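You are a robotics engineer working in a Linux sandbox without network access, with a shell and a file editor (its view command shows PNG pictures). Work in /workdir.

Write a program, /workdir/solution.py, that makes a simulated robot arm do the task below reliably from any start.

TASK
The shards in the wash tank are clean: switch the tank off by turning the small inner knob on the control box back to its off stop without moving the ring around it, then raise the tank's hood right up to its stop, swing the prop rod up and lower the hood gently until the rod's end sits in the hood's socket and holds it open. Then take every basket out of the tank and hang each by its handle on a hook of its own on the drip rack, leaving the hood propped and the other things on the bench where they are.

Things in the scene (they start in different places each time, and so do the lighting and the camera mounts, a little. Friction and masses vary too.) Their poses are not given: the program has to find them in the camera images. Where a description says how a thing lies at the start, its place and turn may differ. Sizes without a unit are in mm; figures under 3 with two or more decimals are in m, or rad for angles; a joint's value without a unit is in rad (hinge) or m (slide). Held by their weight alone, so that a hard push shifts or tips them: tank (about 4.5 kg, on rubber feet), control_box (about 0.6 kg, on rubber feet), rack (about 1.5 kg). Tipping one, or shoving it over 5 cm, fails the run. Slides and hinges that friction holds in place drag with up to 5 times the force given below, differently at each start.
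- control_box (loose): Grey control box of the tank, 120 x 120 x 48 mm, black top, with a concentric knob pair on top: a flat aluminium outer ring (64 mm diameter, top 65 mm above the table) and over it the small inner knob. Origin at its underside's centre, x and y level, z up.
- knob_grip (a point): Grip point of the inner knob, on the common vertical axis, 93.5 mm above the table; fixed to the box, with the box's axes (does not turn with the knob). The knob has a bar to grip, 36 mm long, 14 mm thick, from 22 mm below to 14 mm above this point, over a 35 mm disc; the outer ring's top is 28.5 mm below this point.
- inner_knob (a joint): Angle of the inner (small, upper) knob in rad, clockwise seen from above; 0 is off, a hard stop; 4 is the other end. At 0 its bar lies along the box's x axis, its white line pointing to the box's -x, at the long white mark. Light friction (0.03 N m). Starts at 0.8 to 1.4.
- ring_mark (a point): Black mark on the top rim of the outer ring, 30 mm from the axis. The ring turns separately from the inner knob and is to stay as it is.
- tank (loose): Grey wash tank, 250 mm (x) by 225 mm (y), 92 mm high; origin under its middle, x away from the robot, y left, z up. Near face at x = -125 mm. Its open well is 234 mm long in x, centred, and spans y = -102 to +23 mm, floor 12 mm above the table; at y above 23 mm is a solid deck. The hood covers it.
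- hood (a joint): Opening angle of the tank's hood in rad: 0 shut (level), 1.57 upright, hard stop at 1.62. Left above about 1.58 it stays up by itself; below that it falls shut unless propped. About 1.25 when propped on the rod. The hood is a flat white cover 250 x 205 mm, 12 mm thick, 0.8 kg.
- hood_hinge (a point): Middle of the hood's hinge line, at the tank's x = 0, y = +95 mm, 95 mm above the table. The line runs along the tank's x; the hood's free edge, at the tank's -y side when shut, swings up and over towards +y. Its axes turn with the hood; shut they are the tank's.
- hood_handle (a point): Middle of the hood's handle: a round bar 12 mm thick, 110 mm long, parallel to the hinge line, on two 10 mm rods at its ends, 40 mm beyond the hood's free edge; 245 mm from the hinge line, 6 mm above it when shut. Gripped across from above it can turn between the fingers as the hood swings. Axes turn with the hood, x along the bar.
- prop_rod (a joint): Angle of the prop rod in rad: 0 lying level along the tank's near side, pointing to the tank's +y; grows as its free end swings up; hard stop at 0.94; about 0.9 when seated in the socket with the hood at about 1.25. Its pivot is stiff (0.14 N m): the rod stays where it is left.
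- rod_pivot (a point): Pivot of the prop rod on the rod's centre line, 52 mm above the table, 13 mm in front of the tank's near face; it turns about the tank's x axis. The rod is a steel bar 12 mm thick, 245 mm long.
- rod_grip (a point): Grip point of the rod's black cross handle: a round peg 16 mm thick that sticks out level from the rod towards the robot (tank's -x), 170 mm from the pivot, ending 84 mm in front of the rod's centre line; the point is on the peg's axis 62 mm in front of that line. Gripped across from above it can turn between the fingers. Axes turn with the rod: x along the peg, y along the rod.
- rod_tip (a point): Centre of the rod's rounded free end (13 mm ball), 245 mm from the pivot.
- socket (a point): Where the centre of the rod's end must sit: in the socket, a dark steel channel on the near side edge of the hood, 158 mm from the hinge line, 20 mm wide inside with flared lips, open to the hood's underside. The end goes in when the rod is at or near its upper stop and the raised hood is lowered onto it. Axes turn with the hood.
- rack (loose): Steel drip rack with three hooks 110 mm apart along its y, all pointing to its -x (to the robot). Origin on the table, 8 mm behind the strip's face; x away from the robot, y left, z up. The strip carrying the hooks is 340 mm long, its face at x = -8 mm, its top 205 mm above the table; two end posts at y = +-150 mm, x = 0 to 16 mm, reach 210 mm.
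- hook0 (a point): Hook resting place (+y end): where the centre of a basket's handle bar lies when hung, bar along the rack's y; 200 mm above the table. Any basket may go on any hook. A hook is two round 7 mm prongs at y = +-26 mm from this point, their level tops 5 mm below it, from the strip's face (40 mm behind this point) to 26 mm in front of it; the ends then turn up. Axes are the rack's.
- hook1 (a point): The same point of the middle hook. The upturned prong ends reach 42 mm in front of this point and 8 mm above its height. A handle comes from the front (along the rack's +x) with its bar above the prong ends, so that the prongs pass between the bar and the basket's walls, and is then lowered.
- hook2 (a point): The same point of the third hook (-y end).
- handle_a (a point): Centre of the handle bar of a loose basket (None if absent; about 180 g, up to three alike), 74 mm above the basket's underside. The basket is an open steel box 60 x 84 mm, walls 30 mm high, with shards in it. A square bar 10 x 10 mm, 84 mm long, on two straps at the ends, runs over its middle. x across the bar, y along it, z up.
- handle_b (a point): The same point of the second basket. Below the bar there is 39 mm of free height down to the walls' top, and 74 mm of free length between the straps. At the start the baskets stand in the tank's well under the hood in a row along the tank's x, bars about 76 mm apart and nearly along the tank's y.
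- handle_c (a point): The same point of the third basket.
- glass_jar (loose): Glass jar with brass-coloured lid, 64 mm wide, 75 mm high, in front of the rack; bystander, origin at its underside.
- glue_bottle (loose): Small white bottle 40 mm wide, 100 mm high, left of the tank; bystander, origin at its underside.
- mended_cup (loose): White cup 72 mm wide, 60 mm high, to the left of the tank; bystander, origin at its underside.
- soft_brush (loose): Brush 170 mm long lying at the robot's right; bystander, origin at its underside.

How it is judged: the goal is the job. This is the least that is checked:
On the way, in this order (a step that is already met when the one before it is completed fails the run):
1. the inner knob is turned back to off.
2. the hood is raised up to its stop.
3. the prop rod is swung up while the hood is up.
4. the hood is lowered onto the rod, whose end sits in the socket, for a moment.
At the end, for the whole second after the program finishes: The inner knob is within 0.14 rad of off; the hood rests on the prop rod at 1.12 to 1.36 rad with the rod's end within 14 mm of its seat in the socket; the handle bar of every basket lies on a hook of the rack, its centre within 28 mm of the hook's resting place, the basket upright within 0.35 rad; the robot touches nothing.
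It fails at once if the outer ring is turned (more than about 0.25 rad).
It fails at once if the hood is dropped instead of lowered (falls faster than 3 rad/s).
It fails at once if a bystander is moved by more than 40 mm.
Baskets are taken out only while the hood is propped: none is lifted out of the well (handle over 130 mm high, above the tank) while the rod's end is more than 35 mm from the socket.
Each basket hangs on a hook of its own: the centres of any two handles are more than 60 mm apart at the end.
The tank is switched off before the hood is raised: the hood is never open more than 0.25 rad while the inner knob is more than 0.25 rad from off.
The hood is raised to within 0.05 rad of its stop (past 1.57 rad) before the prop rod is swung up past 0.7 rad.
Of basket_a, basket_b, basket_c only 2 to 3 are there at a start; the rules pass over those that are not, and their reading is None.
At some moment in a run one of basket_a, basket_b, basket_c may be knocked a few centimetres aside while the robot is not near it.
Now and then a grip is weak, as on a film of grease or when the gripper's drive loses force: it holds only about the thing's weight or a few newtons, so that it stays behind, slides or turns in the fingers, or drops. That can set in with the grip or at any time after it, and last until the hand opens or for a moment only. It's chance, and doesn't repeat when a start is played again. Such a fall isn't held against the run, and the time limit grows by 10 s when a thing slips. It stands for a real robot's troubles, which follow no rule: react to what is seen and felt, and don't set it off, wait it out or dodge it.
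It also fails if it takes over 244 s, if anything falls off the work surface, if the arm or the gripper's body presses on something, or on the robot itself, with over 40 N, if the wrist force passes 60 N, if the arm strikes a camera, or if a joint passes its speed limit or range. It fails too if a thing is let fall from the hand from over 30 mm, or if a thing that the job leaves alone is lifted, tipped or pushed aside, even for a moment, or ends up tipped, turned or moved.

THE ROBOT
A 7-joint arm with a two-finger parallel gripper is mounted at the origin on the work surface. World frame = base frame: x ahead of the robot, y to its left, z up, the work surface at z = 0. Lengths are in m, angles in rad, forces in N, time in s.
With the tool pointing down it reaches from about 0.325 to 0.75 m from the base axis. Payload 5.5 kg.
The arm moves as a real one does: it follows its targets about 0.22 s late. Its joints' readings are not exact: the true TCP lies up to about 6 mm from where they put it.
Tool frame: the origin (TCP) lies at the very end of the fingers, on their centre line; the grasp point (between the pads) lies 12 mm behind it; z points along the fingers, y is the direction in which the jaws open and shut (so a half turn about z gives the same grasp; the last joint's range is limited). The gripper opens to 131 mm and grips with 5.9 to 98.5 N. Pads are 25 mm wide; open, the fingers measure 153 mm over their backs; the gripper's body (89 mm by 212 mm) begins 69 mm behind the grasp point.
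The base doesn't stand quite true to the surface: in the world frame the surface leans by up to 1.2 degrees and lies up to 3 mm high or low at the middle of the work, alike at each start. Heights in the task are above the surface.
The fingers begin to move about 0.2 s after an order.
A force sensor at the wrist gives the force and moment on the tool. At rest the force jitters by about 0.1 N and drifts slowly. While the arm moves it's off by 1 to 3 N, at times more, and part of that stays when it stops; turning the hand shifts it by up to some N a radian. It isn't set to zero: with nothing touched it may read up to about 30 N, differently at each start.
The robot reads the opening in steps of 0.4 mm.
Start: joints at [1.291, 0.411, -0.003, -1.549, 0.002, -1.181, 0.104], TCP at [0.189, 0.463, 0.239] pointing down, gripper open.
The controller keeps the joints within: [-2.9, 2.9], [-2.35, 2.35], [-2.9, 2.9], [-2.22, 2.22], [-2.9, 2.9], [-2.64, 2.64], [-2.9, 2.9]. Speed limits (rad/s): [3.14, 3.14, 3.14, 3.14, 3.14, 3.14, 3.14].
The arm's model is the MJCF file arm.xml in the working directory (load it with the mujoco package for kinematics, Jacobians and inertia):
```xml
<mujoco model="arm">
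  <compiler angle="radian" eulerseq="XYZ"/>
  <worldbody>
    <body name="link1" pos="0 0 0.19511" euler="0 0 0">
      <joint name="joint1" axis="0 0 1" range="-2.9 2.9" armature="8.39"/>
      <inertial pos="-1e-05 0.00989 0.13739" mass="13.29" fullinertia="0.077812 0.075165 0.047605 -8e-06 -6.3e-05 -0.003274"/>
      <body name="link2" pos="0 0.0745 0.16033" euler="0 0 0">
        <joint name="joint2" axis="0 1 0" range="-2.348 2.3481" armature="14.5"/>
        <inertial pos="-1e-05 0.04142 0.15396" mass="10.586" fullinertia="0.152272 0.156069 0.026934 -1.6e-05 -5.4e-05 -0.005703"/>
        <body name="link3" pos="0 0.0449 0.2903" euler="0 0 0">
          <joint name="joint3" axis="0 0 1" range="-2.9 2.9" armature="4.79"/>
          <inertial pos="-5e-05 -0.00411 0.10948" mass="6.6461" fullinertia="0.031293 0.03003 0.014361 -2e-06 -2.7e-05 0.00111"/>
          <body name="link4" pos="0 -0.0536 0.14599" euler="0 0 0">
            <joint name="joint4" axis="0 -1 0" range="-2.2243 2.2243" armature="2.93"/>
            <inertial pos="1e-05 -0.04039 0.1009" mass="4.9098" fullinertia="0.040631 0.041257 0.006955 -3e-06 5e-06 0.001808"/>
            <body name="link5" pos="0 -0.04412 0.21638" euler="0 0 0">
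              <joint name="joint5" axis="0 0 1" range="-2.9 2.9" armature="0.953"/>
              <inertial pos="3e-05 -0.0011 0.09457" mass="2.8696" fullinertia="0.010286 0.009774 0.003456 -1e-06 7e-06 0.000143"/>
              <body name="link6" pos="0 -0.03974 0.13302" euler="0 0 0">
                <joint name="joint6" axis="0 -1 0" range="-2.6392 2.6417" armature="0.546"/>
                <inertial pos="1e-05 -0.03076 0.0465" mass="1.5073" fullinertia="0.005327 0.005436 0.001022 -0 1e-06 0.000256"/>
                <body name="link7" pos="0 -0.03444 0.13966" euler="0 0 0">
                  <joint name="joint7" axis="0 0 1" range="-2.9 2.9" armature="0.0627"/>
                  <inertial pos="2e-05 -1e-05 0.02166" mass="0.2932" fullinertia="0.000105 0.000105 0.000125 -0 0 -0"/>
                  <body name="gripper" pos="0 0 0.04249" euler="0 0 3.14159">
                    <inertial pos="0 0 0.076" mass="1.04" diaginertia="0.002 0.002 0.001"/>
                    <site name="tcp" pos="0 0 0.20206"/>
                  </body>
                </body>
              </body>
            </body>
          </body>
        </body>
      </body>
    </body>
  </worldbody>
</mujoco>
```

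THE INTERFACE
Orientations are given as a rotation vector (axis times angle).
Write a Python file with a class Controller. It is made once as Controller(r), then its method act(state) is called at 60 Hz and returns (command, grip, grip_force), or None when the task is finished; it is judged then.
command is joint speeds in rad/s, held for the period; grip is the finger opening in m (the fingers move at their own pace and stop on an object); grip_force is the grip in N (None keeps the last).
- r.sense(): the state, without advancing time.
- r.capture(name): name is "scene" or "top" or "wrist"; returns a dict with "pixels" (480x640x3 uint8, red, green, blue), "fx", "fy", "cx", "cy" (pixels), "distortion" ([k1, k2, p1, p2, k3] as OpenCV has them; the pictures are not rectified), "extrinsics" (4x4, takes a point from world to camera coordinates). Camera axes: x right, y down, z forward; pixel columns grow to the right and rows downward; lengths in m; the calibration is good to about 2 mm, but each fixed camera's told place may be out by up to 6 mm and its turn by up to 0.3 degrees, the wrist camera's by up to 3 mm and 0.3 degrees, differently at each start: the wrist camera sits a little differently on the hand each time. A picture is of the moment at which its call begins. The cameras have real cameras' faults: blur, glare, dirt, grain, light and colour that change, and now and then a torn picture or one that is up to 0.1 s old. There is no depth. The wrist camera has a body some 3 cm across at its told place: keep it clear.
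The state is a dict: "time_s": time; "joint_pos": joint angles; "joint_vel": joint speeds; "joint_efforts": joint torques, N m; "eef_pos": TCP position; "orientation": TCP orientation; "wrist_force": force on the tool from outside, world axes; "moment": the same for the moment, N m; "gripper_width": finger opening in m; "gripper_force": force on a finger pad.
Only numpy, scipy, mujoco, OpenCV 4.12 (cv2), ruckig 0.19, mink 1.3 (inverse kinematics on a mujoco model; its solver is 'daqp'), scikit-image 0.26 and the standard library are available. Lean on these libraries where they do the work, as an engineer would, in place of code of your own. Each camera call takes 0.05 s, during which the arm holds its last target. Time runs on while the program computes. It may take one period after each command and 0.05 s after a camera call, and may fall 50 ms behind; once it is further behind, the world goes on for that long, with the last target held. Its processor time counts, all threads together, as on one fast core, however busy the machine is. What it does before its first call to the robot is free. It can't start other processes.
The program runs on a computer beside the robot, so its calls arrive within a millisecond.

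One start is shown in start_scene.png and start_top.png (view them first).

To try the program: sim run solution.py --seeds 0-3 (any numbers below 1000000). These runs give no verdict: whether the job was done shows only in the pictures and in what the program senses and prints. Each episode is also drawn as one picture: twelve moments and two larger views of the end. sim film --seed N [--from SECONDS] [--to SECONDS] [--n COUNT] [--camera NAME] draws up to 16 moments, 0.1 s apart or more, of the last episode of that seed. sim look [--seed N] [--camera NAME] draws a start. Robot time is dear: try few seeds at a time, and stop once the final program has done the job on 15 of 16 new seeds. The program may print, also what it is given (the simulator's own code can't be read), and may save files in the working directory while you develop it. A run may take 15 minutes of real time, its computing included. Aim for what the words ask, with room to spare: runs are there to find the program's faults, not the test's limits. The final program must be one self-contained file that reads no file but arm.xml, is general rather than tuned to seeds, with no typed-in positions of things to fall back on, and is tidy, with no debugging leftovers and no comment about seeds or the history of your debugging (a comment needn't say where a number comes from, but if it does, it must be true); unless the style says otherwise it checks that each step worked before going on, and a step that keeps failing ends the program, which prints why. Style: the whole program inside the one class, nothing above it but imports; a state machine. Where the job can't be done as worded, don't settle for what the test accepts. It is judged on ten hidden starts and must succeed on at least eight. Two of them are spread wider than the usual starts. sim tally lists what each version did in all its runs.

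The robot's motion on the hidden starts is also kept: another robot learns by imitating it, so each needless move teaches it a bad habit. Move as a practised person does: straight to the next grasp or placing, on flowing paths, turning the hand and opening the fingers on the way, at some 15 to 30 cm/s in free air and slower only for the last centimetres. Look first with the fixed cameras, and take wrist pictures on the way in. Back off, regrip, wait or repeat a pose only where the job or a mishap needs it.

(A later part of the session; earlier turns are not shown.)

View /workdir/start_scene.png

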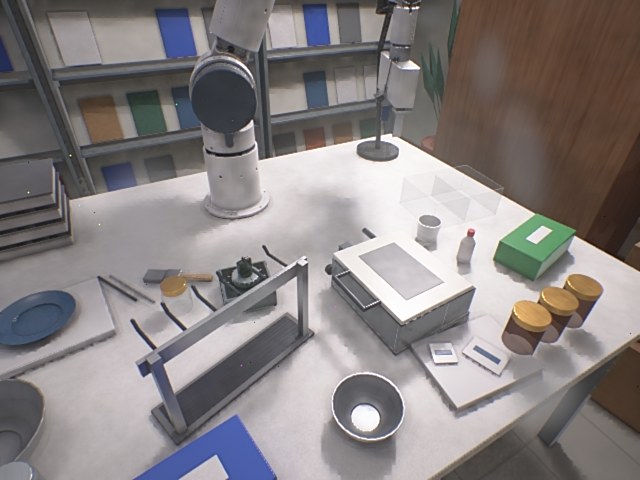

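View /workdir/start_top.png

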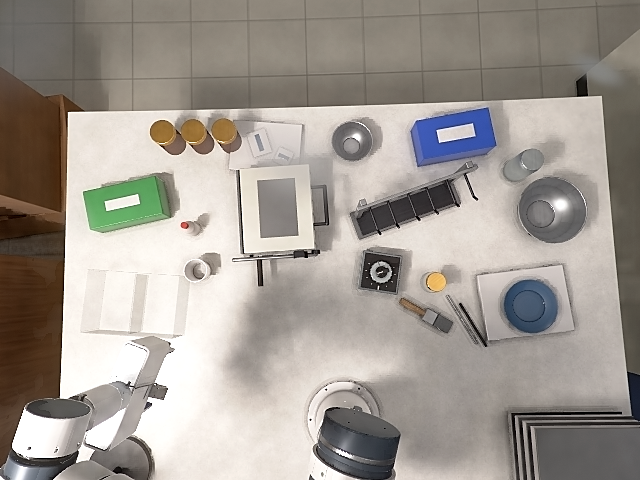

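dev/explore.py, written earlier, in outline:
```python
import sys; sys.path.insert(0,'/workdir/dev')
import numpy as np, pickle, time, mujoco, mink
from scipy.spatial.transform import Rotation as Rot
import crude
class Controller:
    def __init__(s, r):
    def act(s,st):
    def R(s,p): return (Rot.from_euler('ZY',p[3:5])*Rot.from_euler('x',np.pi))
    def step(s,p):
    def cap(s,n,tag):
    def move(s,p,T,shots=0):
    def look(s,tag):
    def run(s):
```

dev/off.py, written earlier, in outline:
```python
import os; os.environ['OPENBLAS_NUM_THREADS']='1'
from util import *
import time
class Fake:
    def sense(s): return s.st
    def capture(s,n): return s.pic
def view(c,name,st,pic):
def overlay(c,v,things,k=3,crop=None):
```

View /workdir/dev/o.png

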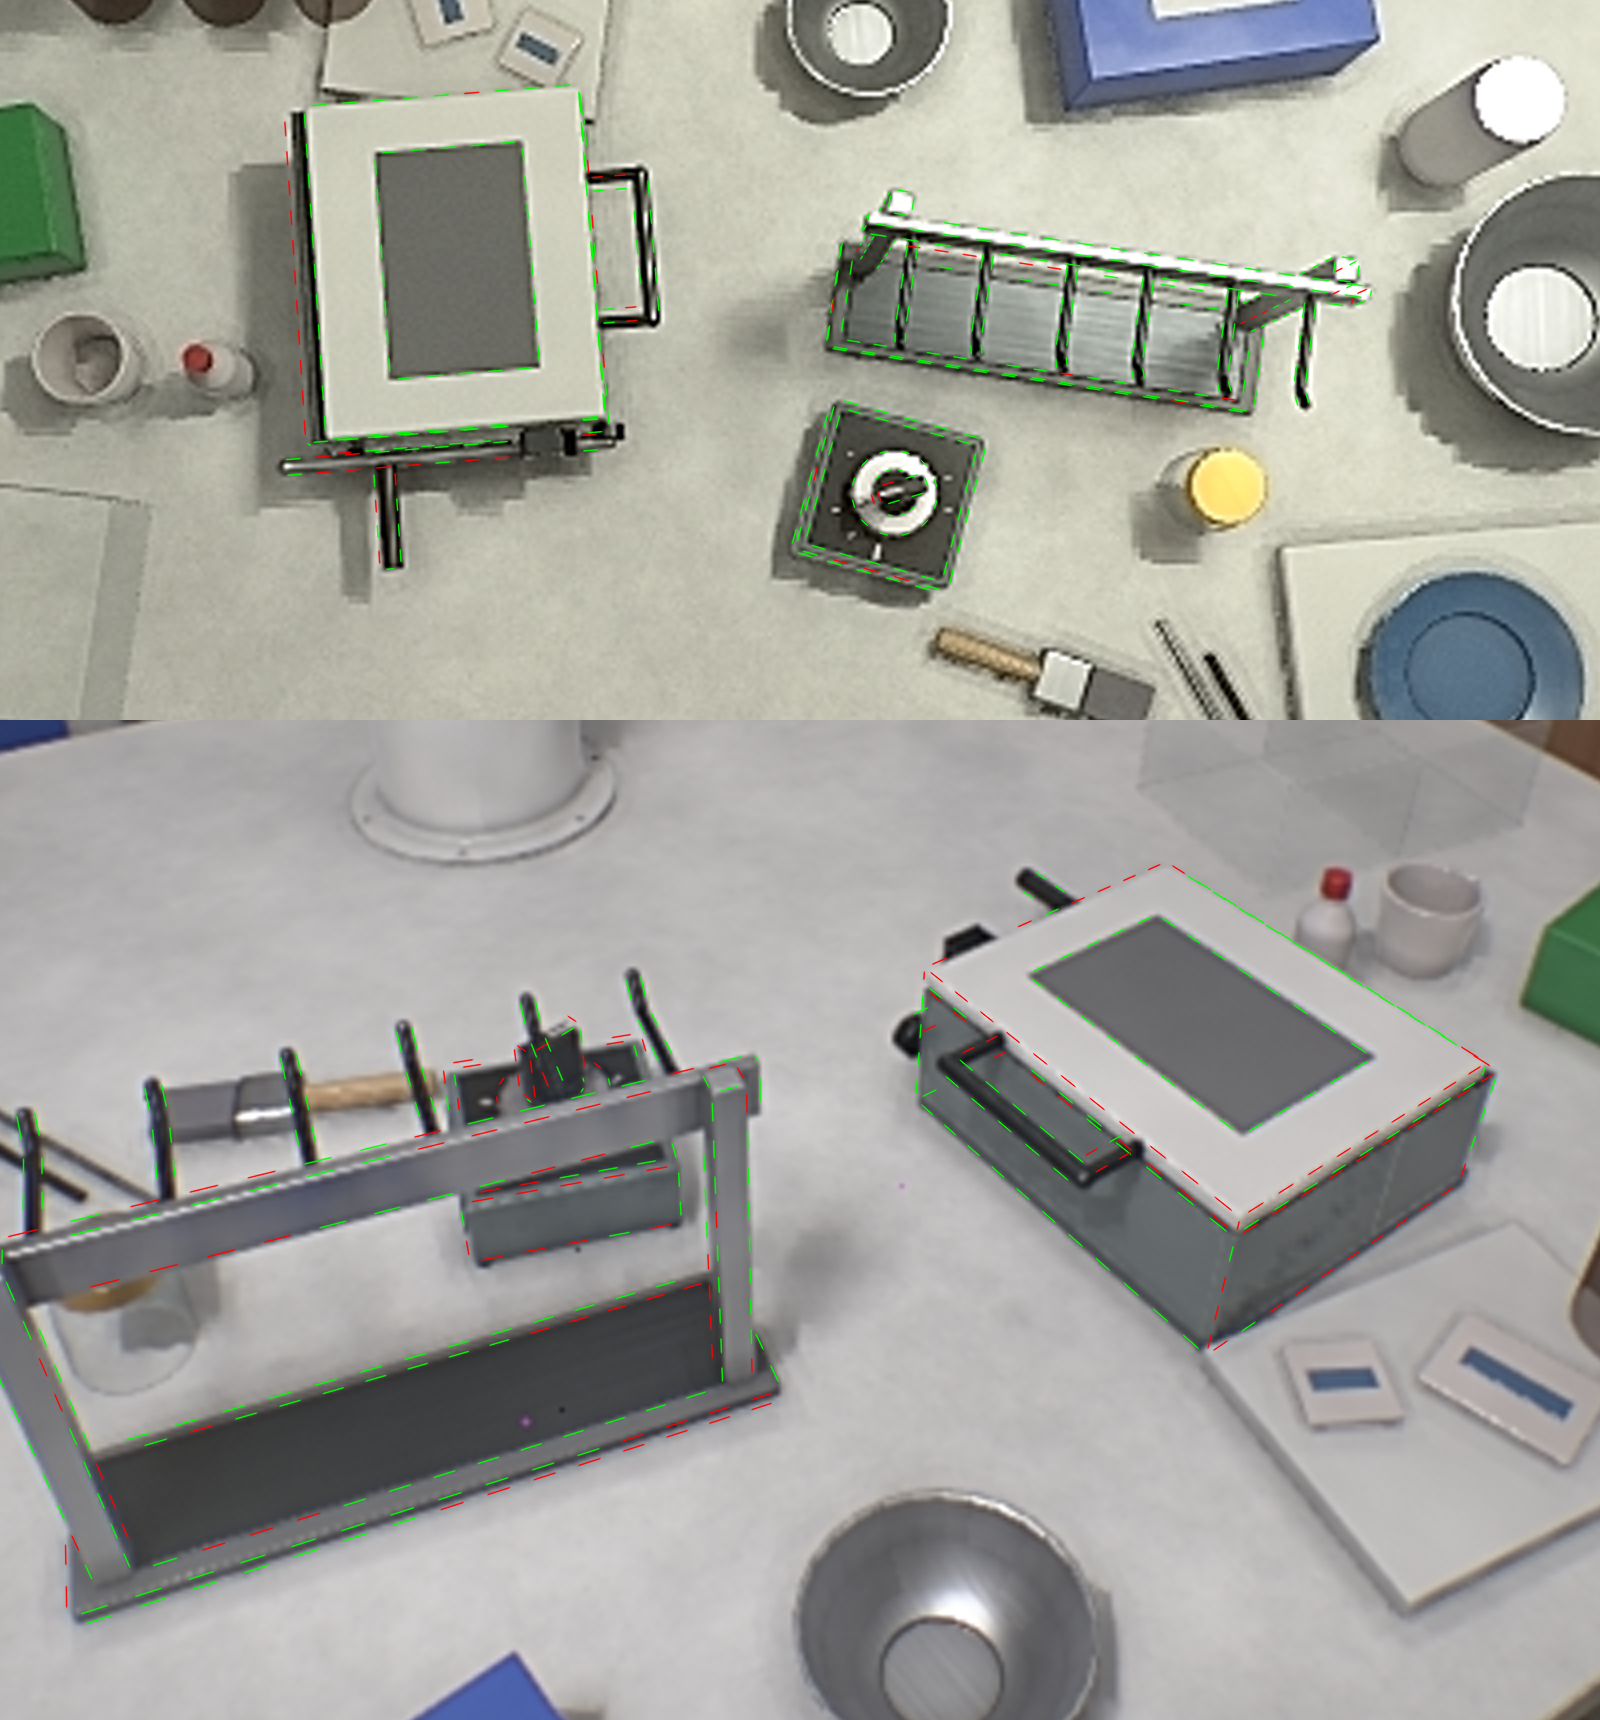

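```bash
cd /workdir; cat > dev/explore3.py <<'E'
import sys; sys.path.insert(0,'/workdir/dev')
import explore, crude, numpy as np, pickle, time
from scipy.spatial.transform import Rotation as Rot
class Controller(explore.Controller):
    def run(s):
        s.q=s.st['joint_pos'].copy(); x=Rot.from_rotvec(s.st['orientation']).as_matrix()[:,0]
        s.p=np.r_[s.st['eef_pos'],np.arctan2(x[1],x[0]),0]
        s.cap('scene','start');c=s.cap('top','start'); o={n:crude.search(c,n,.005)[1:] for n in crude.M}
        s.st=s.r.sense()
        def at(n,x,y,z,yaw=0,pitch=0):
            a=o[n][2]; return [o[n][0]+np.cos(a)*x-np.sin(a)*y,o[n][1]+np.sin(a)*x+np.cos(a)*y,z,a+yaw,pitch]
        yield from s.move(at('tank',-.19,.0,.17,0,0),2); yield from s.look('peg')
        yield from s.move(at('tank',-.1,-.03,.25,0,-.6),1.2); yield from s.look('front')
        yield from s.move(at('tank',-.04,-.12,.2,0,0),1.2); yield from s.look('handle')
        yield from s.move(at('box',0,0,.23,-.5),1.2)
        yield from s.move(at('box',-.03,0,.125,-1.1),1.); yield from s.look('box')
        yield from s.move(at('box',0,0,.24,-.5),1.)
        yield from s.move(at('rack',-.1,0.02,.26,0,-.5),1.); yield from s.look('rack1')
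        yield from s.move(at('rack',-.04,.1,.26,-np.pi/2,-.3),1.5); yield from s.look('rack2')
        yield from s.move(at('rack',-.04,.0,.26,0,0),1.5); yield from s.look('rack3')
E
sim run dev/explore3.py --seeds 11; cd dev; mv data/ex.pkl data/ex11.pkl; cat > t2.py <<'E'
from off import *
import sys
log,pics=pickle.load(open('dev/data/ex11.pkl','rb'))
c=Controller(Fake());vs=[(tag,view(c,n,s,p)) for tag,n,s,p in pics]
init(c,vs[1][1]);c.assume('bench',(.001,-.008,.007),(.001,.002,.002))
A=['hood','rack','tank','rod','box','hand']
for tag,v in vs[1::-1]+vs:
    f=c.look(v,A);print(tag,v.camera,{k:round(float(x),2) for k,x in f.items()})
print(c.x[:32])
ims=[overlay(c,v,A,2,(0,0,640,350)) for t,v in vs if v.camera=='wrist']
save('dev/o.png',tile(ims[:2]+ims[2:3],1)[:,:]);save('dev/o2.png',tile(ims[3:],2))
ims=[overlay(c,v,A,3,(200,30,520,330)) for t,v in vs if v.camera=='scene']
save('dev/o3.png',tile(ims[3:7],2))
E
python t2.py
```

View /workdir/dev/o.png

View /workdir/dev/o2.png

View /workdir/dev/o3.png

```text
seed 11: ran (18.87 s, 0.26 s of it while the program computed)
  peaks (forces smoothed over 0.04 s; joint_speed as a share of its limit): {'wrist_N': 3.47, 'joint_speed': 0.79}
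seed 11 drawn, picture: /workdir/pics/film_28_11.png
1 run
start top {'hood': 0.66, 'rack': 0.68, 'tank': 0.25, 'rod': 0.81, 'box': 0.63, 'hand': 0.24}
start scene {'hood': 0.69, 'rack': 0.74, 'tank': 0.29, 'box': 0.53, 'hand': 0.57}
start scene {'hood': 0.68, 'rack': 0.73, 'tank': 0.27, 'box': 0.59, 'hand': 0.57}
start top {'hood': 0.68, 'rack': 0.71, 'tank': 0.25, 'rod': 0.85, 'box': 0.63, 'hand': 0.22}
peg wrist {'hood': 0.57, 'tank': 0.36, 'rod': 0.33, 'hand': 0.44}
peg top {'hood': 0.69, 'rack': 0.72, 'tank': 0.26, 'rod': 0.5, 'box': 0.62, 'hand': 0.17}
peg scene {'hood': 0.69, 'rack': 0.73, 'tank': 0.27, 'box': 0.57, 'hand': 0.41}
front wrist {'hood': 0.6, 'rack': 0.52, 'tank': 0.0, 'box': 0.17, 'hand': 0.39}
front top {'hood': 0.84, 'rack': 0.82, 'tank': 0.4, 'box': 0.53, 'hand': 0.31}
front scene {'hood': 0.72, 'rack': 0.72, 'tank': 0.3, 'box': 0.57, 'hand': 0.39}
handle wrist {'hood': 0.31, 'rack': 0.5, 'tank': 0.0, 'box': 0.39, 'hand': 0.5}
handle top {'rack': 0.82, 'box': 0.51, 'hand': 0.18}
handle scene {'hood': 0.72, 'rack': 0.73, 'tank': 0.35, 'box': 0.59, 'hand': 0.48}
box wrist {'rack': 0.56, 'box': 0.33, 'hand': 0.44}
box top {'hood': 0.67, 'rack': 0.78, 'tank': 0.27, 'rod': 0.63}
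box scene {'hood': 0.72, 'rack': 0.71, 'tank': 0.33, 'box': 0.63, 'hand': 0.51}
rack1 wrist {'rack': 0.54, 'tank': 0.5, 'hand': 0.5}
rack1 top {'hood': 0.7, 'rack': 0.28, 'tank': 0.25, 'rod': 0.81, 'box': 0.62, 'hand': 0.0}
rack1 scene {'hood': 0.73, 'rack': 0.76, 'tank': 0.37, 'box': 0.57, 'hand': 0.38}
rack2 wrist {'rack': 0.4, 'box': 0.2, 'hand': 0.22}
rack2 top {'hood': 0.74, 'rack': 0.74, 'tank': 0.31, 'rod': 0.6, 'hand': 0.44}
rack2 scene {'hood': 0.71, 'rack': 0.73, 'tank': 0.38, 'box': 0.46, 'hand': 0.42}
rack3 wrist {'rack': 0.3, 'tank': 1.0, 'box': 0.4, 'hand': 0.33}
rack3 top {'hood': 0.75, 'rack': 0.74, 'tank': 0.36, 'rod': 0.8, 'box': 0.79, 'hand': 0.15}
rack3 scene {'hood': 0.69, 'rack': 0.72, 'tank': 0.37, 'box': 0.57, 'hand': 0.56}
[ 0.0043 -0.0001  0.0019 -0.0036 -0.0019  0.0015  0.0029  0.0003 -0.0019 -0.0004 -0.0009 -0.0055 -0.0019 -0.     -0.      0.      0.     -5.      0.      0.      0.      0.0003 -0.0033  0.0006  0.0011  0.0008  0.0015
 -0.0002  0.0025 -0.0014 -0.0013  0.0037]
```

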